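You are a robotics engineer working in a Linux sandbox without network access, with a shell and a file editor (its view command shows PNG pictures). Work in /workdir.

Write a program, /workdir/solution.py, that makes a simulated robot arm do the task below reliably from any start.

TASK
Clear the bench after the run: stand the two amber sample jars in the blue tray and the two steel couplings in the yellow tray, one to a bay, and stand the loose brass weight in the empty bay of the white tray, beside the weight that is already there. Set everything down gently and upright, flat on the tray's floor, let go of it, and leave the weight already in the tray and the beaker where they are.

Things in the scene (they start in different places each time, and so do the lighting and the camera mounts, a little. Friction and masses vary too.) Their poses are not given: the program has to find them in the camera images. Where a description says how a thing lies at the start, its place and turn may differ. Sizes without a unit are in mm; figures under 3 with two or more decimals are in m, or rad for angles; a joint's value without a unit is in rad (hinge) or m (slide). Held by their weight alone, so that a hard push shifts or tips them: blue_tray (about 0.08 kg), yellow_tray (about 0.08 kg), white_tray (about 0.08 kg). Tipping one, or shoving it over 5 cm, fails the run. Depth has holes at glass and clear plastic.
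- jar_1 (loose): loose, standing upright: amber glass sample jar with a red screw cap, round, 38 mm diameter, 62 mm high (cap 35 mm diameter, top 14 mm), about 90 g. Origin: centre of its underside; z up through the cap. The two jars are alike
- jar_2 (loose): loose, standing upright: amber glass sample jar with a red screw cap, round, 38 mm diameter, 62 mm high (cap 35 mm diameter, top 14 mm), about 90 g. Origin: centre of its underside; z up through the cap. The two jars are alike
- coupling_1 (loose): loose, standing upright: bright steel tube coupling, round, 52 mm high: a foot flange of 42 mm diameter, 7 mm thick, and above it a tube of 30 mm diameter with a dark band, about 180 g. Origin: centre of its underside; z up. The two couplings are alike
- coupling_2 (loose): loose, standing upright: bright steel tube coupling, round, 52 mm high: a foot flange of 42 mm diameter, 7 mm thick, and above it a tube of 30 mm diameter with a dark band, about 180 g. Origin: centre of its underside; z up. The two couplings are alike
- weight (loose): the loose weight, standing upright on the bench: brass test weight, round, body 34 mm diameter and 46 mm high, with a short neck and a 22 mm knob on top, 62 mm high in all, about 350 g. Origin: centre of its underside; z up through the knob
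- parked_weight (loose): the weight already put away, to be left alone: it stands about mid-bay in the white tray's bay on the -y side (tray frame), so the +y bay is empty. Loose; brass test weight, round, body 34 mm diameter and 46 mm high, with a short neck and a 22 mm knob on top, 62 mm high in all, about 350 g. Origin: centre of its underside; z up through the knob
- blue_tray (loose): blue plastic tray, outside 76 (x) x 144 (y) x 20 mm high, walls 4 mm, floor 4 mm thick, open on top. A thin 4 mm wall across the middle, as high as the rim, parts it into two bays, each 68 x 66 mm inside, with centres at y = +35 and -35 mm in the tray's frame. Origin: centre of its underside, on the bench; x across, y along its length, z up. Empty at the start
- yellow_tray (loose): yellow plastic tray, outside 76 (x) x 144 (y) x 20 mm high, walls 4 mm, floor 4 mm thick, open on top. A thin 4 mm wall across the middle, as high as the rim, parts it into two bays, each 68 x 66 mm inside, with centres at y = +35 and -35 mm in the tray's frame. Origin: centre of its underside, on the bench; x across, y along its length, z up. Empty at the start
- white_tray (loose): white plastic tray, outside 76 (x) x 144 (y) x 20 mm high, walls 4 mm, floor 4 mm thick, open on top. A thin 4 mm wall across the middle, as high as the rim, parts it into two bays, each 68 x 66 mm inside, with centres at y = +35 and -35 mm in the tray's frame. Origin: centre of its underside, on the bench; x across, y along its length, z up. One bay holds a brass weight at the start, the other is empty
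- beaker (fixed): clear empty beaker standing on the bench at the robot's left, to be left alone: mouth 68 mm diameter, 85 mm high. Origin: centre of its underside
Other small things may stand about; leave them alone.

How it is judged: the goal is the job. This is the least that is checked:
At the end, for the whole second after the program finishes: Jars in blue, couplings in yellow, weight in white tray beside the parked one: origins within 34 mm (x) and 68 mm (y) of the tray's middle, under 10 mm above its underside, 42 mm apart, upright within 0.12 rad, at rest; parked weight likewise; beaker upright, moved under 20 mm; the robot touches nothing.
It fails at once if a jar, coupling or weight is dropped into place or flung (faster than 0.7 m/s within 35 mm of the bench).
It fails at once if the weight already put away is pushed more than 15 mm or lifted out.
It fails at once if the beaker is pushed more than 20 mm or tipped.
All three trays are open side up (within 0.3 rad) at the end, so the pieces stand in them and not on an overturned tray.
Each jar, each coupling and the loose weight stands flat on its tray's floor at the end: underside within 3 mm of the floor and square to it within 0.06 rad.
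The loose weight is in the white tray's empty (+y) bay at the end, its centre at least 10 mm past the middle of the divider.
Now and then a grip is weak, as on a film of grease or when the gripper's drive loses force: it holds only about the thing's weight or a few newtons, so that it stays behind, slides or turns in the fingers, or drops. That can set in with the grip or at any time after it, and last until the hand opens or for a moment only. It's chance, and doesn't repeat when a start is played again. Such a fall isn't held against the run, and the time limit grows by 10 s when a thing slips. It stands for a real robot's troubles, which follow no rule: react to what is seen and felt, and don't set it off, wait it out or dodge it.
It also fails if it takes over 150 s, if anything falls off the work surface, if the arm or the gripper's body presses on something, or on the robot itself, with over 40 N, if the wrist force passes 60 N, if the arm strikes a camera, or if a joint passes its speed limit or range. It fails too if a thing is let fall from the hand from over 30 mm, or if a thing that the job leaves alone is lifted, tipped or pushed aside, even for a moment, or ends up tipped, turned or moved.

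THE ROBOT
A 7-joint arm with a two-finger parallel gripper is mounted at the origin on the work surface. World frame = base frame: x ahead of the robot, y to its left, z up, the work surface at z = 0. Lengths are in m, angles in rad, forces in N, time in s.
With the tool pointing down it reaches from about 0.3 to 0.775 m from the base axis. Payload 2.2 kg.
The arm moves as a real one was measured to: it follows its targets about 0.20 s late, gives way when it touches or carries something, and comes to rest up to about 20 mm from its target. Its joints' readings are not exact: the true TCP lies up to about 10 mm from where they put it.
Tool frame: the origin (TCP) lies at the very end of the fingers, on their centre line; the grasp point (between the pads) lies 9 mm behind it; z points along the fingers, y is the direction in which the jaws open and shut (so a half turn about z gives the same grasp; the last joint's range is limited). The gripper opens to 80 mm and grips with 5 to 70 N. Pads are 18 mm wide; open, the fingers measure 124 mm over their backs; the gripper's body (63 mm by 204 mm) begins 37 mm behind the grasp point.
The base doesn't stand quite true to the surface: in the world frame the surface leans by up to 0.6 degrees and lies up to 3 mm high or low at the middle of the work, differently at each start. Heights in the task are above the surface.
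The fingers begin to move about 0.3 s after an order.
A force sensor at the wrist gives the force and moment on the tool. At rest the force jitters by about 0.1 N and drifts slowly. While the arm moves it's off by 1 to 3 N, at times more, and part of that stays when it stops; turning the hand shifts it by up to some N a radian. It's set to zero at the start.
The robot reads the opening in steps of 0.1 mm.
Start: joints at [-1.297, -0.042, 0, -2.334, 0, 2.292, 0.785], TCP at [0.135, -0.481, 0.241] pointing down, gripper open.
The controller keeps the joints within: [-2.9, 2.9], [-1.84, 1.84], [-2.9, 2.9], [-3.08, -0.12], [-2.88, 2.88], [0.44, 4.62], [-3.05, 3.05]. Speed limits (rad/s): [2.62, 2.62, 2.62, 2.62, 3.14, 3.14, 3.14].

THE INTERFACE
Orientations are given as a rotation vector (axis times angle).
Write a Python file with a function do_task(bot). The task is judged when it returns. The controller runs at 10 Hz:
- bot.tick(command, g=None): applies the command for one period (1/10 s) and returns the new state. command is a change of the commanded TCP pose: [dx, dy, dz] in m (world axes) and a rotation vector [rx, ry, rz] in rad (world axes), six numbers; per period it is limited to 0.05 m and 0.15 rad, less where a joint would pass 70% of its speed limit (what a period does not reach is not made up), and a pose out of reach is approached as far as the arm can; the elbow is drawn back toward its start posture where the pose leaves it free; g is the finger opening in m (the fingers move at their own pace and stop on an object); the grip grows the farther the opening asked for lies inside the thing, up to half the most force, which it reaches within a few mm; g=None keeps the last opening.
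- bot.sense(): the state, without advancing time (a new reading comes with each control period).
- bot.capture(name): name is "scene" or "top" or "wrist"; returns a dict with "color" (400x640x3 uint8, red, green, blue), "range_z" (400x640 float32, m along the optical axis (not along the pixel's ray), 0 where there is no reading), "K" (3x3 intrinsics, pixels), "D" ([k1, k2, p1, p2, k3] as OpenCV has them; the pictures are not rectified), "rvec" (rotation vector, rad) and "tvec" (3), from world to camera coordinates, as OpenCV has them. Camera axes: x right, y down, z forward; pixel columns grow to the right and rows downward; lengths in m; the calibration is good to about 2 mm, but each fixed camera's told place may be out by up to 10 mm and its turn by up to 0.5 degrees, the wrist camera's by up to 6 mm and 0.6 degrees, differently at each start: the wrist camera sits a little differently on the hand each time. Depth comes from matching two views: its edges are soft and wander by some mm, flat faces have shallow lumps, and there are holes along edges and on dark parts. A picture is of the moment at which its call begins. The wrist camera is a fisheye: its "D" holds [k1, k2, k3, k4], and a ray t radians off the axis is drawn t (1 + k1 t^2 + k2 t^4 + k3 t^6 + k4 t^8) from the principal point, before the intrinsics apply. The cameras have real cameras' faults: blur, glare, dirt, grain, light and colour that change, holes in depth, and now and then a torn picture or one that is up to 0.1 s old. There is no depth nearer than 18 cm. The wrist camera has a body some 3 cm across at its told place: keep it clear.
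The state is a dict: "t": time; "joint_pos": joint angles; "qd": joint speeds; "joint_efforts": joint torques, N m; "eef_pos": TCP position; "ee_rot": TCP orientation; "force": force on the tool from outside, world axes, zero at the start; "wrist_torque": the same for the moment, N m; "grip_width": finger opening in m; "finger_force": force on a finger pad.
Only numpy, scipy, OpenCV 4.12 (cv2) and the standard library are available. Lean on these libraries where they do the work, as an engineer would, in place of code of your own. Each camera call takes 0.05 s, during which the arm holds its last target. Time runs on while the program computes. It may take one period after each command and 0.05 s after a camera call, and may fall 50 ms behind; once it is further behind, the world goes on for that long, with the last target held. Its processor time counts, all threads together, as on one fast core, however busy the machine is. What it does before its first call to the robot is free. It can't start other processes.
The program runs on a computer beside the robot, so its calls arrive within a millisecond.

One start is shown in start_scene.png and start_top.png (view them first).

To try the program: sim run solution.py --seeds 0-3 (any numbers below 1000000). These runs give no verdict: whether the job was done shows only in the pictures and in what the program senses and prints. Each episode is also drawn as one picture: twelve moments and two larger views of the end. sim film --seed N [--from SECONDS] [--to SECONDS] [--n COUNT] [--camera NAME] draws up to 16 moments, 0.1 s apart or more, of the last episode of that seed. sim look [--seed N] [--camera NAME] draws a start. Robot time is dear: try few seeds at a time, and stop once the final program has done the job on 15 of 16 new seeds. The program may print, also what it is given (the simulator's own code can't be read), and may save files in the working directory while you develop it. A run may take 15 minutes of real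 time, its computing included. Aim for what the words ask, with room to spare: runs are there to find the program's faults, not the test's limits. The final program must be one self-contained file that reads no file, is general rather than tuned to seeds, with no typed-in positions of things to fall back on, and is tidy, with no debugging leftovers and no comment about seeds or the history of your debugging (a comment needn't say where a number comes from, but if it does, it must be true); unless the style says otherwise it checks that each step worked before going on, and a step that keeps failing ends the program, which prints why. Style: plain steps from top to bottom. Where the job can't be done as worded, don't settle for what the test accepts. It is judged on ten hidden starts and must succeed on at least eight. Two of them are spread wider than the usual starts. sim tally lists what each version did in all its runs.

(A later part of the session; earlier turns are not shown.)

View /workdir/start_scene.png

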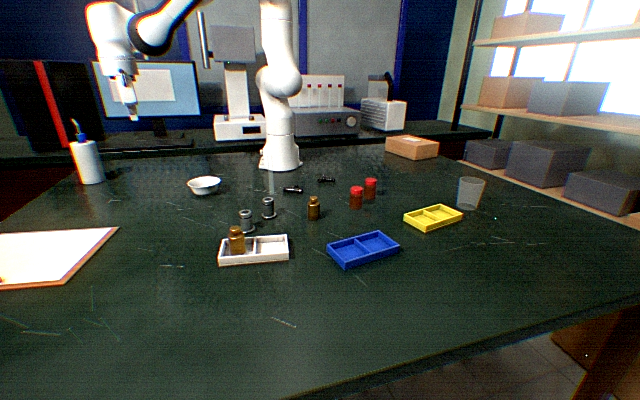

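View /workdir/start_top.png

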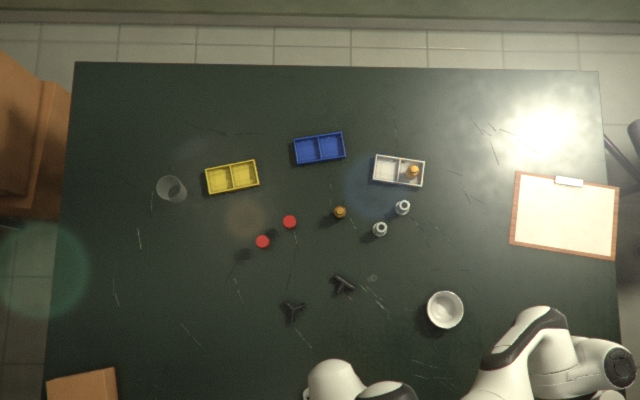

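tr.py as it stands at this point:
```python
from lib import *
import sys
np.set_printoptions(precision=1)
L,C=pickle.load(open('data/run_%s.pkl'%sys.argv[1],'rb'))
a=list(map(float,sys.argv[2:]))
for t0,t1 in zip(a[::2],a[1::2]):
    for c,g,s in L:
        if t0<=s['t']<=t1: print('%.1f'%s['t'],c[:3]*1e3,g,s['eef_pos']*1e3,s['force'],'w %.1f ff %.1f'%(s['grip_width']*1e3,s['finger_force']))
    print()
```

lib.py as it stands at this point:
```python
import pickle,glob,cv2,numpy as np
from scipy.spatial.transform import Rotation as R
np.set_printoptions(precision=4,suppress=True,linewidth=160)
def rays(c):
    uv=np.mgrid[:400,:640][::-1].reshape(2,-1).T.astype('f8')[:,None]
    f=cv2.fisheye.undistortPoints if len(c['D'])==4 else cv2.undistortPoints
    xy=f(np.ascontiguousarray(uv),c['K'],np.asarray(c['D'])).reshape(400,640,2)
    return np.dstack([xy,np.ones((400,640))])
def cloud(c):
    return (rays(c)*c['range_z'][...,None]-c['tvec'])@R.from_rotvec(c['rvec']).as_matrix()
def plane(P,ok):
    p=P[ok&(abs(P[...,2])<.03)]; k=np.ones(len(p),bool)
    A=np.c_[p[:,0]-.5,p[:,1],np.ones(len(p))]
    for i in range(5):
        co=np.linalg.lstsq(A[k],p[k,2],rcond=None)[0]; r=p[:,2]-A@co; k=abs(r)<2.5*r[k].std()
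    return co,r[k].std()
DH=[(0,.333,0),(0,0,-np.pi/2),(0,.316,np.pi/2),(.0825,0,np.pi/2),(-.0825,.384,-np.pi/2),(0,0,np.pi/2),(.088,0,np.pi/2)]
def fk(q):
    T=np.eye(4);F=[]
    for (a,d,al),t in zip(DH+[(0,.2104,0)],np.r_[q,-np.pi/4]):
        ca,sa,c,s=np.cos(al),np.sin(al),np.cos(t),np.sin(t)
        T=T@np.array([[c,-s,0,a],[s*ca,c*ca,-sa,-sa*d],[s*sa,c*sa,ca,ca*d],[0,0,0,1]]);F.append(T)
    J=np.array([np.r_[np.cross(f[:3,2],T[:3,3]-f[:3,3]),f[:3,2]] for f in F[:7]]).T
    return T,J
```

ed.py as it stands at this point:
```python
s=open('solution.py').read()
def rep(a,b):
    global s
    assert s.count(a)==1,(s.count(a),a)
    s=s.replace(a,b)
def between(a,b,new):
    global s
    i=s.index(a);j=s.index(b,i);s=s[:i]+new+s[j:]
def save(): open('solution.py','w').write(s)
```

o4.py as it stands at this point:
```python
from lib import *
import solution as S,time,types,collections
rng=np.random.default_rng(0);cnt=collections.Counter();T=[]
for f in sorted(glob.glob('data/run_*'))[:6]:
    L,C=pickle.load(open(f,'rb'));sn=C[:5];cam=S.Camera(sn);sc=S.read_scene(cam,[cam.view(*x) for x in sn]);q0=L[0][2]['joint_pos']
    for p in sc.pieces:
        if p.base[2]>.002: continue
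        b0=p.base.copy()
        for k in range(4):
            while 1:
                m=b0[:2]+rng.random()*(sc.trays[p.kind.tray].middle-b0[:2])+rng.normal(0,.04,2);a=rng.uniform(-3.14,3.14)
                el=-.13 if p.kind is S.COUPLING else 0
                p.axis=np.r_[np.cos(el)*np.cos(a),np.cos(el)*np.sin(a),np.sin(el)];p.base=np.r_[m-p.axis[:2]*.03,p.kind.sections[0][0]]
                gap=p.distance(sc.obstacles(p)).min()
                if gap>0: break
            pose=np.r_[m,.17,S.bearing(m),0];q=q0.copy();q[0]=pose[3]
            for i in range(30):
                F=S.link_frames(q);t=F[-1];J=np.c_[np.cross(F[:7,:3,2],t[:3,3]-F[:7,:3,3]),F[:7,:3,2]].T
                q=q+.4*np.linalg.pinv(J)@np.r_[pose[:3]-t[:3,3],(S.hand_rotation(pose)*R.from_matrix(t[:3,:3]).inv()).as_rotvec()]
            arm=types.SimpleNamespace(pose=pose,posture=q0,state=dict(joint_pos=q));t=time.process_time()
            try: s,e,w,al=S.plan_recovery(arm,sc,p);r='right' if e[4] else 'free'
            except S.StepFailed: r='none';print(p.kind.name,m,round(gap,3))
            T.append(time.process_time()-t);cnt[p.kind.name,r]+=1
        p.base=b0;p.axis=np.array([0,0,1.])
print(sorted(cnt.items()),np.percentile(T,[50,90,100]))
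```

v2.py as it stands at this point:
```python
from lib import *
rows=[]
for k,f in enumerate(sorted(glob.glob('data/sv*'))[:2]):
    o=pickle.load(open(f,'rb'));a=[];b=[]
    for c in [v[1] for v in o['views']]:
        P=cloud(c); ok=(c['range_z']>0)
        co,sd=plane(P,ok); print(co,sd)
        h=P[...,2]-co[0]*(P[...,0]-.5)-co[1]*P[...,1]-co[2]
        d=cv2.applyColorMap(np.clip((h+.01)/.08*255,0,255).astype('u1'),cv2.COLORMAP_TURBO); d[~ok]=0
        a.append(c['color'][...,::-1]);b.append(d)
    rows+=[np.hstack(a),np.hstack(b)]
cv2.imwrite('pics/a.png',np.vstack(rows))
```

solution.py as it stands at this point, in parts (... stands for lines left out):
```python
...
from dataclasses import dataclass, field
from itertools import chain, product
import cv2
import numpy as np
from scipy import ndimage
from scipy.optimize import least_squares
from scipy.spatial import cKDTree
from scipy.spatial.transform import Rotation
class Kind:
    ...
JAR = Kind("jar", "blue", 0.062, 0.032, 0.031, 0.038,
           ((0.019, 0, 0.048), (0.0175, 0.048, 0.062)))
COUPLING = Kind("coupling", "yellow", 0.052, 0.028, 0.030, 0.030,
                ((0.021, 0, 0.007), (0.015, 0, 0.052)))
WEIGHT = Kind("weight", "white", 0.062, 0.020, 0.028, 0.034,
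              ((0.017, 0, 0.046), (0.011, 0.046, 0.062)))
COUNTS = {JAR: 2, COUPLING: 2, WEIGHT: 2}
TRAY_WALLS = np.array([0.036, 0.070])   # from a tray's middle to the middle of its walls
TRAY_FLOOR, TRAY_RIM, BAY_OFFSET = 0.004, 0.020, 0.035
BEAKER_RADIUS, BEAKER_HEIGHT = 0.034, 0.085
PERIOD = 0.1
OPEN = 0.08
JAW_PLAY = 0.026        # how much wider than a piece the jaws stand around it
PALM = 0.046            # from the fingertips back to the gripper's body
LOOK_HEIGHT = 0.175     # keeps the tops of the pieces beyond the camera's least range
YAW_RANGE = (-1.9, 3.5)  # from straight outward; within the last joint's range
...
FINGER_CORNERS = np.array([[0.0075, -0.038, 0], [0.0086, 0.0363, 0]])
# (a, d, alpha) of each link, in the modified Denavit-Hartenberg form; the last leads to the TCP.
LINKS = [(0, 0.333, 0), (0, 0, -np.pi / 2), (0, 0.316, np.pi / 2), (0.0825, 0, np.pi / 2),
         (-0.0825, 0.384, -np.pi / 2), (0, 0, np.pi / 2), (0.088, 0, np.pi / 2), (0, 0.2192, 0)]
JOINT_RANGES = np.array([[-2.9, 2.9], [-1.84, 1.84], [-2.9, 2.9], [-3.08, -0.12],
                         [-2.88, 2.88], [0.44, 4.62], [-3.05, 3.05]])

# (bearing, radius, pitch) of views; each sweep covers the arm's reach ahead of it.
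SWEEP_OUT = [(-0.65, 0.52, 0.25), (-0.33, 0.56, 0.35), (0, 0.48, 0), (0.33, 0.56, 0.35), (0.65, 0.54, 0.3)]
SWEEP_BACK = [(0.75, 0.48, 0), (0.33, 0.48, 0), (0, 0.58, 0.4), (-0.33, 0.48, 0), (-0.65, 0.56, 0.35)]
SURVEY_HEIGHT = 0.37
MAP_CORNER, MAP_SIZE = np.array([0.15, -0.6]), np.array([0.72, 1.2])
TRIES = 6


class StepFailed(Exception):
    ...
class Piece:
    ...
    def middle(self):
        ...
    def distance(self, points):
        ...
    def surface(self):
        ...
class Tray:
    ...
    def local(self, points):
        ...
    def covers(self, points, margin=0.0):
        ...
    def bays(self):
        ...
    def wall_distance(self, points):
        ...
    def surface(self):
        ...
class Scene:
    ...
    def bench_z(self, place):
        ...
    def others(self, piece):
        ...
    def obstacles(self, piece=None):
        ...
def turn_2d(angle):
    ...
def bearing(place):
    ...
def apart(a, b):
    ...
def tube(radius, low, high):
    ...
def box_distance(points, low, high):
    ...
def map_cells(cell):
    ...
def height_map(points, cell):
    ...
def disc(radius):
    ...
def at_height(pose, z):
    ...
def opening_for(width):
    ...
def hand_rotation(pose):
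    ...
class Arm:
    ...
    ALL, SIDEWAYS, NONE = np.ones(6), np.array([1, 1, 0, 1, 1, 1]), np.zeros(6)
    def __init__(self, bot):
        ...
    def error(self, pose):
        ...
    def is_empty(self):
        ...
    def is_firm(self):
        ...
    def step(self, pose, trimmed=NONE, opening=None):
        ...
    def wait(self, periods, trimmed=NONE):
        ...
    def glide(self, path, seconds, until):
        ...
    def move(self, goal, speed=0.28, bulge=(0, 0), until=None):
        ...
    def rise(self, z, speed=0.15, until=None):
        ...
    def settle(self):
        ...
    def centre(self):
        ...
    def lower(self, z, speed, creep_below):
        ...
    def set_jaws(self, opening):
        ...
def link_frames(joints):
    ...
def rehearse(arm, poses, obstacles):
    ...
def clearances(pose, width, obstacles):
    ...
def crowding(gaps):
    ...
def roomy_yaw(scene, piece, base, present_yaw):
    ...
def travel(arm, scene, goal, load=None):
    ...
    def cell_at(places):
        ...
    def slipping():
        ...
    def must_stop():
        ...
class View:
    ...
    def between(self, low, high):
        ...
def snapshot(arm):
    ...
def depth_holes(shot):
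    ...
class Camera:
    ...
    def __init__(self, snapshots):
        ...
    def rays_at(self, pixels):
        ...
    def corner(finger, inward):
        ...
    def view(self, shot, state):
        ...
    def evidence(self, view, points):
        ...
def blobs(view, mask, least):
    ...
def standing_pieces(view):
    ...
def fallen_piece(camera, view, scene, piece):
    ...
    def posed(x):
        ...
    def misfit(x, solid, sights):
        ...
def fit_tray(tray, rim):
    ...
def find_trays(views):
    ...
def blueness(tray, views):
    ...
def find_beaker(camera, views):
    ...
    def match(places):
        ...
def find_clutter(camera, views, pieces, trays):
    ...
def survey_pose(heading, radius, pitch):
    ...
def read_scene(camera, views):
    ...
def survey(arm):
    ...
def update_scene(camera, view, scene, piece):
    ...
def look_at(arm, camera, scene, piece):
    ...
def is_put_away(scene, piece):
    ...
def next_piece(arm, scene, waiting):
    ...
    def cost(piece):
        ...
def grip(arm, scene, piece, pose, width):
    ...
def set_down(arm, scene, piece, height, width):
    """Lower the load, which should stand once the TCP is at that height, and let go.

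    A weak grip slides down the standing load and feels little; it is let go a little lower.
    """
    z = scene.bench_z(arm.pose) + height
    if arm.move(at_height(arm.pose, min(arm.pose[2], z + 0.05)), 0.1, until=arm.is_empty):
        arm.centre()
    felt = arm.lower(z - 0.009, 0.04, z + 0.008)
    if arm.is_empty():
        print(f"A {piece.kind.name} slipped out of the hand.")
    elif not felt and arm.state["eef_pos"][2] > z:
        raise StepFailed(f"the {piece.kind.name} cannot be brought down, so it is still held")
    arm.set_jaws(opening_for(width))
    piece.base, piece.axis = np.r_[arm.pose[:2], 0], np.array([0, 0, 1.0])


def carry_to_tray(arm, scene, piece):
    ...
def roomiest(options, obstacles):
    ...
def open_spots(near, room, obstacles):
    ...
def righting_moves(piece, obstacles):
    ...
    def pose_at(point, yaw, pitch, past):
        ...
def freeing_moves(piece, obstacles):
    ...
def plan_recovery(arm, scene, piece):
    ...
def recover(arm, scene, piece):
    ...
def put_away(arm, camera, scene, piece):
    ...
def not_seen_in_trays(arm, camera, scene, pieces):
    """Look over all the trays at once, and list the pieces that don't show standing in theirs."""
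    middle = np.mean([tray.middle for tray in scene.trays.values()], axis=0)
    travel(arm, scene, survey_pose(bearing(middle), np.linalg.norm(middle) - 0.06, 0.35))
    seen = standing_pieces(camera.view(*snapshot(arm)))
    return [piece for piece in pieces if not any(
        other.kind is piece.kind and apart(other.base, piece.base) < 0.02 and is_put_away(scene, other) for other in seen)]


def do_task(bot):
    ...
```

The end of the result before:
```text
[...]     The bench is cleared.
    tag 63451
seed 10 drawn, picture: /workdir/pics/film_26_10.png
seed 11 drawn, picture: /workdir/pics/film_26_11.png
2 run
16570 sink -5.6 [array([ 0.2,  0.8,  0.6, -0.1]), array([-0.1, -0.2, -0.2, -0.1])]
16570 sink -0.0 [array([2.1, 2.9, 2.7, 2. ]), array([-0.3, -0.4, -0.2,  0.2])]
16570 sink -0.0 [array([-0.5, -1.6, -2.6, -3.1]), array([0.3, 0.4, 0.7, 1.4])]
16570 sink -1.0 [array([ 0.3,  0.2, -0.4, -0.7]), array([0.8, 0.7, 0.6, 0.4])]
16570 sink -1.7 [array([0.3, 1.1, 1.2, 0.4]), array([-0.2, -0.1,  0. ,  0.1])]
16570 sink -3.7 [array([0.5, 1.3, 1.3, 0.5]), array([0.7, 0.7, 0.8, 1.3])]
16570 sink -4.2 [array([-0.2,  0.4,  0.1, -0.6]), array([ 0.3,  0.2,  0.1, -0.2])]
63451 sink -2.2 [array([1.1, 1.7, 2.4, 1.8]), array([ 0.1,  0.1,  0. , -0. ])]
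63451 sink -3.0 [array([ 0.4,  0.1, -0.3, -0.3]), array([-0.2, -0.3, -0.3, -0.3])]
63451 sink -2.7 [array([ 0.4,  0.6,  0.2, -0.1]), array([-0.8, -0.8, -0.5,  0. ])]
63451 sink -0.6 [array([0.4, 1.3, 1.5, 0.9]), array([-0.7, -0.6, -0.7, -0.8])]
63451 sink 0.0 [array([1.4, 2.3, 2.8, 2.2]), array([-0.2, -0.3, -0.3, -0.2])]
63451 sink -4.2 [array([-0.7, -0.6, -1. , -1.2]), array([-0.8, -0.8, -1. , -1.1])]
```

```bash
cd /workdir; python3 tr.py 16570 41.2 42.8 49.8 52.4;python3 tr.py 63451 26.2 28.6 47.2 48.4
```

```text
41.2 [-0.1 -0.1 -1.7] None [ 512.6 -210.7   43.2] [ 0.2 -1.1  0.2] w 56.0 ff 0.0
41.3 [ 0.  -0.1 -1.7] None [ 511.9 -210.4   38.9] [ 0.3 -1.5 -0.5] w 56.0 ff 0.0
41.4 [0. 0. 0.] 0 [ 511.5 -210.3   36.1] [ 0.2 -1.  -0.3] w 56.0 ff 0.0
41.5 [0. 0. 0.] None [ 511.2 -210.2   34.6] [ 0.1 -0.8  0. ] w 56.0 ff 0.0
41.6 [0. 0. 0.] None [ 511.2 -210.2   34.4] [ 0.3 -1.1 -0.1] w 56.0 ff 0.0
41.7 [0. 0. 0.] None [ 511.3 -210.1   34.4] [ 0.5 -0.9  0. ] w 49.9 ff 0.0
41.8 [0. 0. 0.] None [ 511.4 -210.    34.4] [ 0.4 -1.1 -0.1] w 40.3 ff 0.0
41.9 [0. 0. 0.] None [ 511.5 -209.9   34.4] [-0.1 -1.8  0.3] w 30.4 ff 11.2
42.0 [0. 0. 0.] None [ 511.5 -210.    34.4] [ 0.3 -1.  -0.2] w 29.8 ff 35.0
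42.1 [0. 0. 0.] None [ 511.5 -210.    34.4] [ 0.3 -0.9  0.4] w 30.1 ff 14.7
42.2 [0. 0. 0.] 0.055999999999999994 [ 511.5 -210.    34.4] [ 0.3 -1.2 -0.3] w 30.6 ff 4.4
42.3 [0. 0. 0.] None [ 511.5 -210.    34.4] [ 0.3 -1.1 -0.1] w 30.6 ff 4.3
42.4 [0. 0. 0.] None [ 511.5 -210.    34.4] [ 0.3 -1.3 -0.1] w 30.6 ff 4.3
42.5 [0. 0. 0.] None [ 511.6 -209.9   34.4] [ 0.3 -1.   0.1] w 36.9 ff 0.0
42.6 [0. 0. 0.] None [ 511.6 -209.8   34.4] [ 0.4 -1.1  0. ] w 46.3 ff 0.0
42.7 [0. 0. 0.] None [ 511.6 -209.7   34.4] [ 0.2 -1.3  0.1] w 54.3 ff 0.0

49.9 [13.7 15.4  0. ] None [ 511.8 -162.8   75.9] [-0.1 -2.1 -1.6] w 29.8 ff 35.0
50.0 [18.  15.6  0. ] None [ 518.7 -146.2   77.2] [-1.3 -1.1 -1.6] w 30.1 ff 14.4
50.1 [ 0.   0.  -1.6] None [ 529.  -129.3   80.6] [ 0.4 -0.5 -1.2] w 29.8 ff 35.0
50.2 [0. 0. 0.] None [ 539.  -116.4   83.5] [ 1.2  0.2 -1.2] w 29.8 ff 35.0
50.3 [0. 0. 0.] None [ 543.3 -111.5   83.7] [ 0.6  0.1 -1.2] w 29.8 ff 35.0
50.4 [0. 0. 0.] None [ 544.1 -112.    82.5] [ 0.1 -0.9 -1.7] w 29.8 ff 35.0
50.5 [-0.7  0.2 -4. ] None [ 543.9 -113.    81.3] [ 0.2 -0.8 -1.5] w 29.8 ff 35.0
50.6 [-0.3  0.5 -4. ] None [ 543.3 -113.4   79.9] [-0.1 -1.1 -1.3] w 29.8 ff 35.0
50.7 [ 0.   0.4 -4. ] None [ 542.6 -113.4   77.3] [ 0.4 -1.2 -1.6] w 29.8 ff 35.0
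50.8 [ 0.   0.3 -4. ] None [ 541.7 -113.1   73.8] [ 0.5 -0.8 -2. ] w 29.8 ff 35.0
50.9 [ 0.2  0.3 -4. ] None [ 540.9 -112.9   69.9] [ 0.5 -1.  -2. ] w 29.8 ff 35.0
51.0 [ 0.5  0.3 -4. ] None [ 540.4 -112.8   65.9] [ 0.  -1.2 -1.9] w 29.8 ff 35.0
51.1 [ 0.5  0.2 -4. ] None [ 539.9 -112.7   62.1] [ 0.  -1.  -1.8] w 29.8 ff 35.0
51.2 [ 0.6  0.2 -4. ] None [ 539.9 -112.7   58.5] [ 0.7 -1.4 -2. ] w 29.8 ff 35.0
51.3 [ 0.5  0.2 -4. ] None [ 540.4 -112.7   54.8] [-0.2 -1.1 -1.2] w 29.8 ff 35.0
51.4 [ 0.3  0.3 -4. ] None [ 540.9 -112.8   50.9] [-0.1 -0.7 -1.6] w 29.8 ff 35.0
51.5 [ 0.2  0.3 -4. ] None [ 541.3 -112.8   46.8] [ 0.3 -1.5 -1.7] w 29.8 ff 35.0
51.6 [ 0.2  0.3 -1.7] None [ 541.5 -112.7   42.8] [ 0.  -1.3 -1.9] w 29.8 ff 35.0
51.7 [ 0.2  0.2 -1.7] None [ 541.6 -112.7   39.2] [ 0.3 -0.9 -1.6] w 29.8 ff 35.0
51.8 [ 0.1  0.2 -1.7] None [ 542.8 -112.9   38.7] [ 0.4 -1.2 -1.3] w 29.8 ff 35.0
51.9 [-0.3  0.3 -1.7] None [ 543.4 -112.9   38.5] [-0.1 -0.9  1.3] w 29.8 ff 35.0
52.0 [-0.4  0.3 -1.7] None [ 543.8 -112.9   38.4] [-0.4 -1.3  2.4] w 29.8 ff 35.0
52.1 [0. 0. 0.] None [ 544.  -112.8   38.4] [-0.5 -1.2  3.2] w 29.8 ff 35.0
52.2 [0. 0. 0.] None [ 544.2 -112.7   38.4] [-0.2 -1.2  3.3] w 29.8 ff 35.0
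52.3 [0. 0. 4.] None [ 544.2 -112.7   38.4] [-0.2 -1.3  3.2] w 29.8 ff 35.0
52.4 [0. 0. 0.] 0.055999999999999994 [ 544.4 -112.7   38.4] [ 0.1 -1.4  1.5] w 29.8 ff 35.0

26.3 [0. 0. 0.] None [521.  131.2  31.8] [0.1 0.5 0.5] w 38.4 ff 0.0
26.4 [0. 0. 0.] None [521.  131.2  31.8] [0.  0.4 0.4] w 37.1 ff 34.9
26.5 [0. 0. 0.] None [521.  131.2  31.8] [0.4 0.4 1.8] w 37.0 ff 35.0
26.6 [-1.1 -0.3  1.3] None [521.3 131.3  32. ] [0.2 0.6 0.4] w 37.5 ff 6.5
26.7 [1.1 0.3 0. ] None [521.3 131.3  32. ] [0.2 0.5 0.3] w 37.5 ff 6.3
26.8 [0. 0. 0.] None [521.4 131.3  32. ] [0.3 0.6 0.3] w 37.5 ff 6.3
26.9 [0. 0. 0.] None [521.4 131.3  32. ] [0.2 0.6 0.2] w 37.5 ff 6.3
27.0 [0. 0. 0.] None [521.4 131.3  32. ] [0.2 0.5 0.2] w 37.5 ff 6.3
27.1 [0. 0. 0.] None [521.4 131.3  32. ] [0.2 0.4 0.2] w 37.5 ff 6.3
27.2 [ 0.1 -0.5 -1.7] None [521.4 131.3  32. ] [0.2 0.6 0.3] w 37.5 ff 6.3
27.3 [ 0.  -0.3 -1.7] None [521.4 131.3  32. ] [0.4 0.5 0.8] w 37.5 ff 6.3
27.4 [ 0.  -0.2 -1.7] None [521.3 131.2  31.8] [0.3 0.7 0.8] w 37.5 ff 6.3
27.5 [ 0.1 -0.3 -1.7] None [521.2 131.2  31.1] [0.5 0.9 0.9] w 37.5 ff 6.3
27.6 [ 0.1 -0.3 -1.7] None [521.2 131.2  29.8] [0.5 0.6 0.4] w 37.5 ff 6.3
27.7 [ 0.1 -0.2 -1.7] None [521.2 131.2  28.1] [0.5 0.2 0.6] w 37.5 ff 6.3
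27.8 [ 0.1 -0.2 -1.7] None [521.2 131.2  26.2] [0.3 1.  1.1] w 37.5 ff 6.3
27.9 [0. 0. 0.] 0.064 [521.2 131.   24.4] [0.7 0.6 0.9] w 37.5 ff 6.3
28.0 [0. 0. 0.] None [521.1 130.9  22.9] [0.2 0.9 0.6] w 37.5 ff 6.3
28.1 [0. 0. 0.] None [521.1 130.8  22.1] [0.2 1.  0.9] w 37.5 ff 6.3
28.2 [0. 0. 0.] None [521.  130.8  21.7] [0.3 0.9 0.6] w 43.7 ff 0.0
28.3 [0. 0. 0.] None [520.9 130.8  21.5] [0.2 1.  0.5] w 53.2 ff 0.0
28.4 [0. 0. 0.] None [520.9 130.8  21.4] [0.3 0.9 0.6] w 62.0 ff 0.0
28.5 [0. 0. 0.] None [520.9 130.8  21.4] [0.2 1.  0.5] w 63.8 ff 0.0
28.6 [-2.6 -0.6  3.2] None [520.9 130.8  21.4] [0.1 1.  0.6] w 64.0 ff 0.0

47.2 [0. 0. 0.] None [481.7 -92.8  31.5] [0.5 0.2 0.3] w 49.9 ff 0.0
47.3 [0. 0. 0.] None [481.8 -92.8  31.6] [0.3 0.2 0.5] w 40.3 ff 0.0
47.4 [0. 0. 0.] None [481.9 -92.8  31.6] [ 0.1 -0.3 -0.7] w 30.4 ff 11.5
47.5 [0. 0. 0.] None [481.9 -92.8  31.7] [0.1 0.2 0.8] w 29.8 ff 35.0
47.6 [0. 0. 0.] None [481.9 -92.9  31.7] [0.1 0.2 0.6] w 29.9 ff 26.7
47.7 [-1.2  0.2  1.4] None [481.9 -92.9  31.7] [0.2 0.  0.3] w 29.9 ff 23.2
47.8 [-3.1  0.6  4.1] None [481.9 -92.9  31.7] [0.3 0.1 0.3] w 29.9 ff 23.2
47.9 [-3.9  0.8  6.4] None [481.9 -92.9  31.6] [0.3 0.1 0.4] w 29.9 ff 23.2
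48.0 [-3.5  0.7  8.1] None [482.  -92.9  31.9] [ 0.6  0.4 -1.1] w 29.9 ff 23.2
48.1 [-2.6  0.5  8.9] None [481.9 -92.8  33.8] [ 0.4 -0.1 -1.8] w 29.9 ff 23.2
48.2 [-1.8  0.3  8.9] None [481.4 -92.6  38.8] [ 1.1  0.5 -2.3] w 29.9 ff 23.2
48.3 [-1.1  0.2  8.1] None [480.2 -92.2  46.5] [-0.  -0.8 -0.5] w 29.9 ff 23.2
```

```bash
cd /workdir; sed -i 's/arm.lower(z - 0.009/arm.lower(z - 0.007/' solution.py; python3 -m pyflakes solution.py 2>&1 | head; awk 'length>120{print FILENAME":"NR": "length}' solution.py; sed -n '195,385p;600,760p' solution.py
```

```text
solution.py:948: 123

    ALL, SIDEWAYS, NONE = np.ones(6), np.array([1, 1, 0, 1, 1, 1]), np.zeros(6)

    def __init__(self, bot):
        self.bot = bot
        self.state = bot.sense()
        ahead = Rotation.from_rotvec(self.state["ee_rot"]).apply([1, 0, 0])
        self.pose = np.r_[self.state["eef_pos"], bearing(ahead), 0]
        self.posture = self.state["joint_pos"]
        self.sent = [self.pose] * 3
        self.trims = [np.zeros(6)] * 2

    def error(self, pose):
        turn = hand_rotation(pose) * Rotation.from_rotvec(self.state["ee_rot"]).inv()
        return np.r_[pose[:3] - self.state["eef_pos"], turn.as_rotvec()]

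    def is_empty(self):
        return self.state["grip_width"] < 0.008

    def is_firm(self):
        return self.state["finger_force"] > 20

    def step(self, pose, trimmed=NONE, opening=None):
        # The arm runs two periods late, so the last two trims do not show in its error yet.
        limit = np.repeat([0.002, 0.01], 3)
        trim = np.clip(0.4 * trimmed * (self.error(self.sent[0]) - sum(self.trims)), -limit, limit)
        turn = hand_rotation(pose) * hand_rotation(self.pose).inv()
        self.state = self.bot.tick(np.r_[pose[:3] - self.pose[:3], turn.as_rotvec()] + trim, opening)
        self.pose = np.array(pose)
        self.sent = self.sent[1:] + [self.pose]
        self.trims = self.trims[1:] + [trim]

    def wait(self, periods, trimmed=NONE):
        for _ in range(periods):
            self.step(self.pose, trimmed)

    def glide(self, path, seconds, until):
        """Follow path(u) smoothly from u = 0 to 1. False if until() ended that early."""
        for u in np.sin(np.linspace(0, np.pi / 2, int(seconds / PERIOD) + 2)[1:]) ** 2:
            if until and until():
                return False
            self.step(path(u))
        return True

    def move(self, goal, speed=0.28, bulge=(0, 0), until=None):
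        """Go to goal, passing `bulge` beside the straight line."""
        start, way = self.pose, goal - self.pose
        length = np.hypot(np.linalg.norm(way[:3]), 2.5 * np.linalg.norm(bulge))
        seconds = max(length / speed, np.linalg.norm(way[3:]) / 0.85, 2.2 * np.sqrt(length))
        return self.glide(lambda u: start + u * way + 4 * u * (1 - u) * np.r_[bulge, 0, 0, 0], seconds, until)

    def rise(self, z, speed=0.15, until=None):
        """Go straight up, leaning in against the outward drift as the joints' friction turns round."""
        start, way = self.pose, max(z - self.pose[2], 0)
        inward = -0.02 * turn_2d(bearing(start))[:, 0]
        arrived = self.glide(lambda u: start + np.r_[inward * (1 - np.exp(-u * way / 0.022)), u * way, 0, 0],
                             max(way / speed, 2.2 * np.sqrt(way)), until)
        if not arrived:
            self.step(at_height(start, self.pose[2]))
        return arrived

    def settle(self):
        """Come to rest, and make up any way that was lost to the arm's speed limits."""
        self.wait(3)
        for _ in range(25):
            error = self.error(self.pose)
            if np.abs(error[:3]).max() < 0.012 and np.linalg.norm(error[3:]) < 0.06:
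                return
            self.wait(1, self.ALL)

    def centre(self):
        """Hold the pose until the hand is truly over it."""
        self.settle()
        for _ in range(10):
            if np.linalg.norm(self.error(self.pose)[:2]) < 0.003:
                return
            self.wait(1, self.SIDEWAYS)

    def lower(self, z, speed, creep_below):
        """Go straight down until the TCP is at z or meets something. True if it met something."""
        forces = [self.state["force"][2]]
        while self.pose[2] > z - 0.03 and not self.is_empty():
            coming = self.state["eef_pos"][2] + self.pose[2] - self.sent[0][2]
            if coming < z + 0.001:
                break
            pace = speed if coming > creep_below else 0.017
            self.step(self.pose - [0, 0, pace * PERIOD, 0, 0], self.SIDEWAYS)
            free_force = np.median(forces[:8])
            if self.state["force"][2] > free_force + 4:
                # A jolt, or a load that slides for a moment, passes; true contact lasts.
                self.wait(2)
                if self.state["force"][2] > free_force + 2.5:
                    self.step(self.pose + [0, 0, 0.004, 0, 0])
                    return True
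            forces.append(self.state["force"][2])
        return False

    def set_jaws(self, opening):
        """Move the fingers and wait for them to stop."""
        self.step(self.pose, opening=opening)
        self.wait(3)
        for _ in range(15):
            before = self.state["grip_width"]
            self.wait(1)
            width = self.state["grip_width"]
            if abs(width - before) < 0.0005 or abs(width - opening) < 0.002:
                return


def link_frames(joints):
    frames = [np.eye(4)]
    for (a, d, alpha), angle in zip(LINKS, np.r_[joints, -np.pi / 4]):
        ca, sa, c, s = np.cos(alpha), np.sin(alpha), np.cos(angle), np.sin(angle)
        frames.append(frames[-1] @ [[c, -s, 0, a], [s * ca, c * ca, -sa, -sa * d],
                                    [s * sa, c * sa, ca, ca * d], [0, 0, 0, 1]])
    return np.array(frames[1:])


def rehearse(arm, poses, obstacles):
    """Whether the arm can move through the poses within its joints' limits and with its wrist clear."""
    joints = arm.state["joint_pos"]
    middle, span = JOINT_RANGES.mean(axis=1), np.ptp(JOINT_RANGES, axis=1)
    for start, goal in zip(poses, poses[1:]):
        for pose in np.linspace(start, goal, int(8 + 10 * np.linalg.norm(goal - start))):
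            frames = link_frames(joints)
            places, axes = frames[:, :3, 3], frames[:7, :3, 2]
            jacobian = np.c_[np.cross(axes, places[7] - places[:7]), axes].T
            turn = hand_rotation(pose) * Rotation.from_matrix(frames[7, :3, :3]).inv()
            elbow_pull = 0.1 * np.r_[0, (arm.posture - joints)[1:6], 0]
            change = elbow_pull + np.linalg.pinv(jacobian) @ (
                np.r_[pose[:3] - places[7], turn.as_rotvec()] - jacobian @ elbow_pull)
            joints = joints + change
            room = min(places[5, 2], np.linalg.norm(obstacles - places[5], axis=1).min())
            if np.abs(change).max() > 0.2 or (np.abs(joints - middle) > span / 2 - 0.12).any() or room < 0.085:
                return False
    return True


def clearances(pose, width, obstacles):
    """The gap between each part of the hand, opened for that width, and the obstacles."""
    local = hand_rotation(pose).inv().apply(obstacles - pose[:3])
    from_pad = np.c_[local[:, 0], np.abs(local[:, 1]) - opening_for(width) / 2, local[:, 2]]
    tips = box_distance(from_pad, (-0.01, 0, -0.015), (0.01, 0.016, 0))
    shanks = box_distance(from_pad, (-0.011, 0, -PALM), (0.011, 0.022, -0.015))
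    body = box_distance(local, (-0.032, -0.102, -0.12), (0.032, 0.102, -PALM))
    camera = box_distance(local, (0.03, -0.04, -0.12), (0.092, 0.0, -0.074))
    wrist = box_distance(local, (-0.05, -0.05, -0.25), (0.05, 0.05, -0.12))
    return np.min([tips, shanks, body, camera, wrist], axis=1, initial=1.0)


def crowding(gaps):
    """A cost that grows fast as the gaps close."""
    return 20 * np.sum(np.maximum(1 - gaps / 0.025, 0) ** 2)


def roomy_yaw(scene, piece, base, present_yaw):
    """The yaw with most room, for least turning, for a hand that holds the piece standing at base."""
    obstacles = scene.obstacles(piece)
    obstacles = obstacles[apart(obstacles, base) < 0.14]
    tcp = base + [0, 0, piece.kind.grip_height]
    yaws = bearing(base) + np.linspace(-1.7, 1.7, 35)
    gaps = [clearances(np.r_[tcp, yaw, 0], piece.kind.grip_width, obstacles) for yaw in yaws]
    costs = [crowding(gap) for gap in gaps] + np.abs(yaws - present_yaw) + 0.3 * np.abs(yaws - bearing(base))
    return yaws[np.argmin(costs)], gaps[np.argmin(costs)].min()


def travel(arm, scene, goal, load=None):
    """Go to goal, or above it, by a route that is short and low and passes over little.

    False if it stopped short: the load is lost, or its grip is weak and there is room to put it down.
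    """
    cell = 0.01
    obstacles = scene.obstacles(load)
    tops = height_map(obstacles, cell)
    # Least TCP height over each cell: for the fingers, for the body, and for a load, even one
    # that has slid down to the fingertips.
    least = np.maximum(cv2.dilate(tops, disc(7)) + 0.02, cv2.dilate(tops, disc(12)) - PALM + 0.02)
    beneath = cv2.dilate(tops, disc(4)) * (load is not None)
    least = np.maximum(least, beneath + 0.06)

    def cell_at(places):
        index = np.clip(((places[..., :2] - MAP_CORNER) / cell).astype(int), 0, np.subtract(tops.shape, 1))
        return index[..., 0], index[..., 1]

    way = goal[:2] - arm.pose[:2]
    bulges = np.array([(0, 0)] + [size * turn_2d(angle)[:, 0] for size in (0.03, 0.06, 0.1, 0.14)
                                  for angle in np.arange(12) * np.pi / 6])
    u = np.linspace(0, 1, 50)[:, None]
    routes = arm.pose[:2] + u * way + 4 * u * (1 - u) * bulges[:, None]
    index = cell_at(routes)
    heights = np.maximum(least[index].max(axis=1) + scene.bench_z(goal), min(goal[2], LOOK_HEIGHT))

    trays = []
    while len(trays) < 3 and score.max() > 0.5:
        peak = np.unravel_index(score.argmax(), score.shape)
        tray, seen = fit_tray(Tray(cells[peak], best_yaw[peak]), rim)
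        score[tray.covers(cells, 0.035) | (apart(cells, cells[peak]) < 0.02)] = 0
        if seen > 0.7:
            trays.append(tray)
    return trays


def blueness(tray, views):
    colours = []
    for view in views:
        mask = view.between(0.002, 0.024)
        colours.append(view.shot["color"][mask][tray.covers(view.points[mask])])
    red, green, blue = np.median(np.vstack(colours), axis=0)
    return (blue - red) / (red + green + blue + 1)


def find_beaker(camera, views):
    """The base of the beaker, known by the hole that its wall leaves in the depth."""
    wall = tube(BEAKER_RADIUS - 0.002, 0.02, BEAKER_HEIGHT)
    around = tube(BEAKER_RADIUS + 0.02, 0.02, BEAKER_HEIGHT)

    def match(places):
        bases = np.c_[places, np.zeros(len(places))][:, None]
        return sum(camera.evidence(view, bases + wall).mean(axis=1)
                   - (camera.evidence(view, bases + around) > 0).mean(axis=1) for view in views)

    places = map_cells(0.01).reshape(-1, 2)
    likely = sum(camera.evidence(view, np.c_[places, np.full(len(places), z)]) > 0
                 for view in views for z in (0, BEAKER_HEIGHT / 2, BEAKER_HEIGHT))
    places = places[np.argsort(-likely)[:400]]
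    places = places[match(places).argmax()] + list(product(np.arange(-6, 7) * 0.002, repeat=2))
    scores = match(places)
    return np.r_[places[scores.argmax()], 0] if scores.max() > 0.25 else None


def find_clutter(camera, views, pieces, trays):
    """Points that fill whatever is neither piece nor tray."""
    cell = 0.006
    cells = map_cells(cell)
    tops = height_map(np.vstack([view.points[view.between(0.010, 0.3)] for view in views]), cell)
    tops = np.minimum(tops, ndimage.rank_filter(tops, -3, size=3))
    # Soft depth edges trail false points behind the pieces, which other views see past.
    seen_past = np.any([camera.evidence(view, np.dstack([cells, tops])) < 0 for view in views], axis=0)
    to_piece = np.min([apart(cells, piece.base) for piece in pieces], axis=0)
    tops[(to_piece < 0.036) | (seen_past & (to_piece < 0.07))] = 0

    # Glass gives no depth: it rises as far as two views have holes and none sees past it.
    glass = np.ones(tops.shape, bool)
    for z in np.arange(0.02, 0.22, 0.01):
        points = np.c_[cells[glass], np.full(glass.sum(), z)]
        verdicts = np.array([camera.evidence(view, points) for view in views])
        glass[glass] = (verdicts >= 0).all(axis=0) & (verdicts.sum(axis=0) >= 2)
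        glass &= to_piece > 0.04
        if not glass.any():
            break
        tops[glass] = np.maximum(tops[glass], z + 0.01)
        glass = ndimage.binary_dilation(glass, iterations=2)

    for tray in trays:
        tops[tray.covers(cells, 0.015) & (tops < 0.04)] = 0
    beaker, points = find_beaker(camera, views), []
    if beaker is None:
        print("The beaker is not in the part of the bench that was looked over.")
    else:
        tops[apart(cells, beaker) < 2 * BEAKER_RADIUS] = 0
        points.append(beaker + tube(BEAKER_RADIUS + 0.002, 0, BEAKER_HEIGHT + 0.003))
    return np.vstack(points + [np.c_[cells[tops > drop], tops[tops > drop] - drop] for drop in np.arange(0, 0.3, 0.02)])


# ---------------------------------------------------------------- the steps

def survey_pose(heading, radius, pitch):
    return np.r_[radius * turn_2d(heading)[:, 0], SURVEY_HEIGHT, heading, pitch]


def read_scene(camera, views):
    """Gather the views into one scene, and check that it holds what the job speaks of."""
    sightings = [piece for view in views for piece in standing_pieces(view)]
    pieces = []
    for kind, count in COUNTS.items():
        bases = np.array([piece.base for piece in sightings if piece.kind is kind])
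        for _ in range(count):
            if not len(bases):
                raise StepFailed(f"a {kind.name} is not to be seen")
            same = max((apart(bases, base) < 0.02 for base in bases), key=np.sum)
            pieces.append(Piece(kind, bases[same].mean(axis=0)))
            bases = bases[apart(bases, pieces[-1].base) > 0.035]

    trays = find_trays(views)
    white = [tray for tray in trays if any(tray.covers(piece.base) for piece in pieces if piece.kind is WEIGHT)]
    if len(trays) != 3 or len(white) != 1:
        raise StepFailed(f"{len(trays)} trays are to be seen, {len(white)} of them with a weight")
    yellow, blue = sorted((tray for tray in trays if tray not in white), key=lambda tray: blueness(tray, views))

    feet = np.array([view.foot for view in views])
    side_slope, level = np.polyfit(feet[:, 1], feet[:, 2], 1)
    return Scene(np.array([0, side_slope, level]), {"blue": blue, "yellow": yellow, "white": white[0]},
                 pieces, find_clutter(camera, views, pieces, trays))


def survey(arm):
    """Sweep the camera over the bench, and back again if something is missing."""
    snapshots = []
    for sweep in (SWEEP_OUT, SWEEP_BACK):
        for stop in sweep:
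            arm.move(survey_pose(*stop))
            snapshots.append(snapshot(arm))
        try:
            camera = Camera(snapshots)
            return camera, read_scene(camera, [camera.view(*taken) for taken in snapshots])
        except StepFailed as failure:
            reason = failure
    raise reason


def update_scene(camera, view, scene, piece):
    """Update the nearby trays and the piece from a view. False if the piece is not in it."""
    scene.bench_plane[2] += view.foot[2] - scene.bench_z(view.foot)
    rim = view.points[view.between(0.012, 0.024)]
    for colour, tray in scene.trays.items():
        if apart(tray.middle, view.foot) < 0.12:
            fitted, seen = fit_tray(tray, rim)
            if seen > 0.6:
                scene.trays[colour] = fitted

    unclaimed = [seen for seen in standing_pieces(view) if seen.kind is piece.kind
                 and all(apart(seen.base, other.base) > 0.025 for other in scene.others(piece))]
    found = (min(unclaimed, key=lambda seen: apart(seen.base, piece.base), default=None)
             or fallen_piece(camera, view, scene, piece))
    if found:
        piece.base, piece.axis = found.base, found.axis
    return found is not None


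def look_at(arm, camera, scene, piece):
    """Measure a piece from right above it, searching more widely if it is not where it was."""
    wider = [np.r_[piece.base[:2], 0.28, arm.pose[3], 0]] + [survey_pose(*stop) for stop in SWEEP_OUT]
    for _ in range(TRIES):
        place = piece.middle()
        yaw, _ = roomy_yaw(scene, piece, piece.base, arm.pose[3])
        travel(arm, scene, np.r_[place[:2], scene.bench_z(place) + LOOK_HEIGHT, yaw, 0])
        found = update_scene(camera, camera.view(*snapshot(arm)), scene, piece)
        if found and apart(piece.middle(), place) < 0.02:
            return
        while wider and not found:
            travel(arm, scene, wider.pop(0))
            found = update_scene(camera, camera.view(*snapshot(arm)), scene, piece)
    raise StepFailed(f"a {piece.kind.name} cannot be found again")


def is_put_away(scene, piece):
    tray = scene.trays[piece.kind.tray]
    return bool(tray.covers(piece.base, -0.012) and abs(piece.base[2] - TRAY_FLOOR) < 0.003
                and piece.axis[2] > np.cos(0.05))


def next_piece(arm, scene, waiting):
```

```bash
cd /workdir; cat > o7.py <<'E'
from lib import *
import solution as S
ims=[]
for f in sorted(glob.glob('data/run_*')):
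    L,C=pickle.load(open(f,'rb'));cam=S.Camera(C[:5]);sc=S.read_scene(cam,[cam.view(*x) for x in C[:5]])
    c=sc.clutter;print(round(c[S.apart(c,np.array([.315,-.095]))<.03,2].max(initial=0),3),end=' ')
    h=S.height_map(sc.obstacles(),.006)
    ims.append(cv2.resize(cv2.applyColorMap(np.uint8(np.clip(h/.2*255,0,255)),cv2.COLORMAP_TURBO)[::-1,::-1],None,fx=3,fy=3,interpolation=0))
cv2.imwrite('pics/a.png',np.vstack([np.hstack(ims[i:i+3]) for i in (0,3,6,9)]));print()
E
python3 o7.py; python3 - <<'E'
from ed import *
between('    # Glass gives no depth: it rises','    for tray in trays:\n        tops','''    # Glass gives no depth. It stands where two views have holes and none sees past it,
    # and rises as far as any view has a hole there and none sees past it.
    def is_glass(places, z, least_views):
        verdicts = np.array([camera.evidence(view, np.c_[places, np.full(len(places), z)]) for view in views])
        return (verdicts >= 0).all(axis=0) & (verdicts.sum(axis=0) >= least_views)

    feet = np.any([is_glass(cells.reshape(-1, 2), z, 2) for z in (0.025, 0.04, 0.055)], axis=0)
    feet = ndimage.binary_dilation(feet.reshape(tops.shape) & (to_piece > 0.045))
    if feet.any():
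        for z in np.arange(0.02, 0.17, 0.01):
            tops[feet] = np.maximum(tops[feet], (z + 0.015) * is_glass(cells[feet], z, 1))

''')
rep("""        other.kind is piece.kind and apart(other.base, piece.base) < 0.02 and is_put_away(scene, other) for other in seen)]""",
"""        other.kind is piece.kind and apart(other.base, piece.base) < 0.02 for other in seen)]""")
rep("seen = standing_pieces(camera.view(*snapshot(arm)))","seen = [other for other in standing_pieces(camera.view(*snapshot(arm))) if is_put_away(scene, other)]")
save()
E
python3 o7.py
```

View /workdir/pics/a.png

```text
0.05 0.04 0.0 0.04 0.0 0.0 0.05 0.0 0.03 0.0 0.05 0.05 
0.185 0.175 0.0 0.175 0.0 0.0 0.175 0.0 0.165 0.0 0.175 0.155
```

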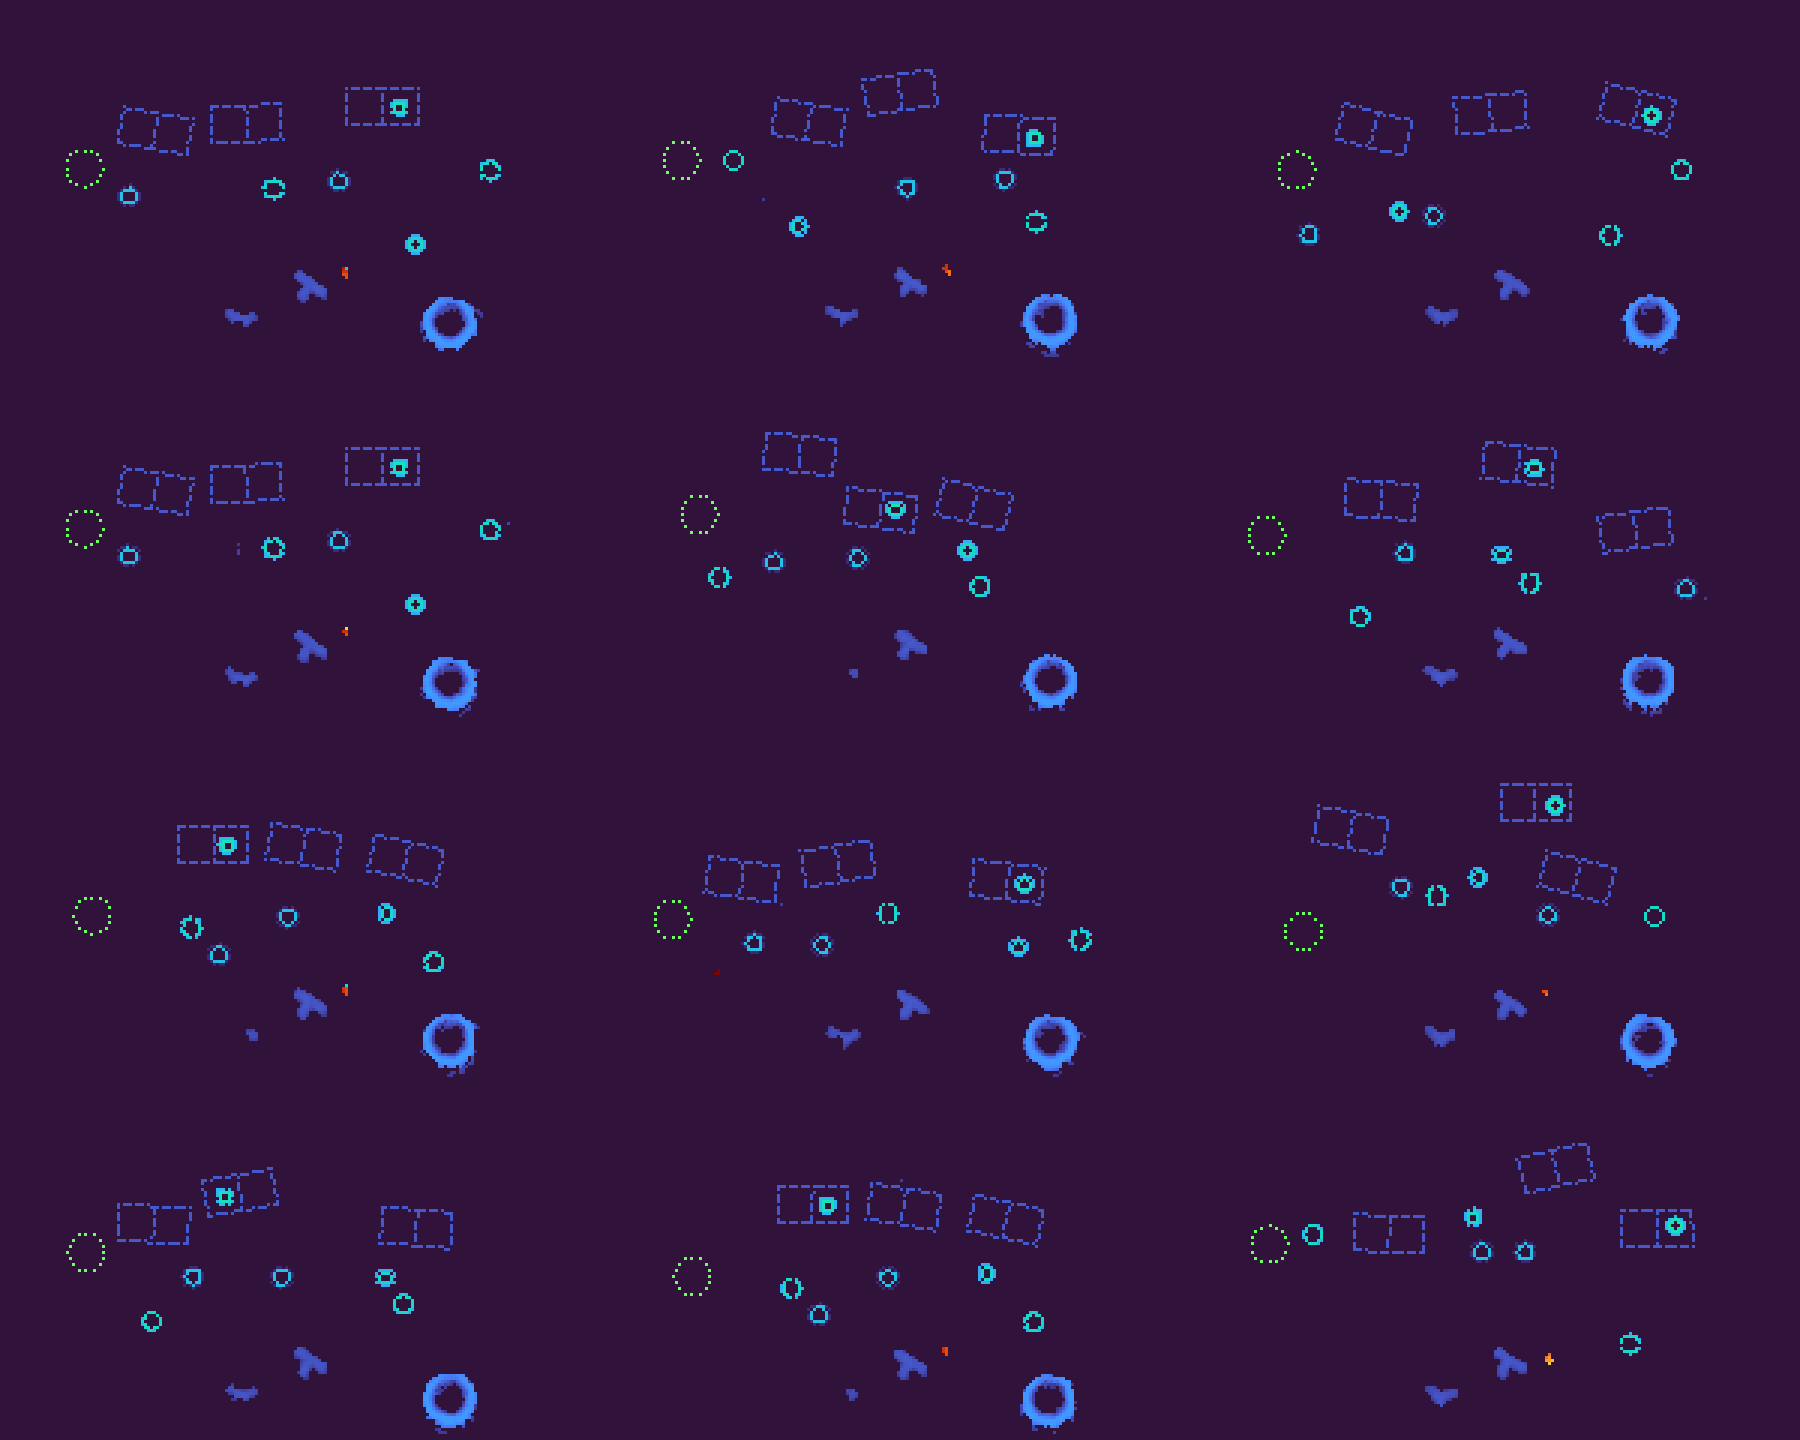

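```bash
cd /workdir; python3 - <<'E'
from ed import *
rep("(-0.33, 0.56, 0.35), (0, 0.48, 0), (0.33, 0.56, 0.35), (0.65, 0.54, 0.3)]","(-0.33, 0.56, 0.35), (-0.3, 0.43, 0), (0.05, 0.43, 0),\n             (0.28, 0.56, 0.35), (0.65, 0.54, 0.3)]")
rep('''    tops = height_map(np.vstack([view.points[view.between(0.010, 0.3)] for view in views]), cell)
''','''    raised = [blob for view in views for blob in blobs(view, view.between(0.010, 0.25), 80)]
    tops = height_map(np.vstack(raised), cell)
''')
save()
E
python3 o7.py
cat > sv.py <<'E'

def do_task(bot):
    arm=Arm(bot);cam,sc=survey(arm);c=sc.clutter;c=c[c[:,2]>.09]
    print(len(c),c.min(0).round(3) if len(c) else '',c.max(0).round(3) if len(c) else '')
E
cat solution.py sv.py > dev3.py; for s in 0 6-7; do sim run dev3.py --seeds $s | grep -v -e peaks -e drawn; done
```

```text
0.185 0.175 0.0 0.175 0.0 0.0 0.175 0.0 0.165 0.0 0.175 0.155 
seed 0: ran (11.14 s, 0.44 s of it while the program computed)
  printed:
    46 [ 0.291 -0.105  0.095] [ 0.327 -0.087  0.165]
1 run
seed 6: ran (11.16 s, 0.46 s of it while the program computed)
  printed:
    49 [ 0.291 -0.099  0.095] [ 0.333 -0.087  0.165]
seed 7: ran (11.15 s, 0.45 s of it while the program computed)
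  printed:
    45 [ 0.297 -0.105  0.095] [ 0.327 -0.087  0.165]
2 run
```

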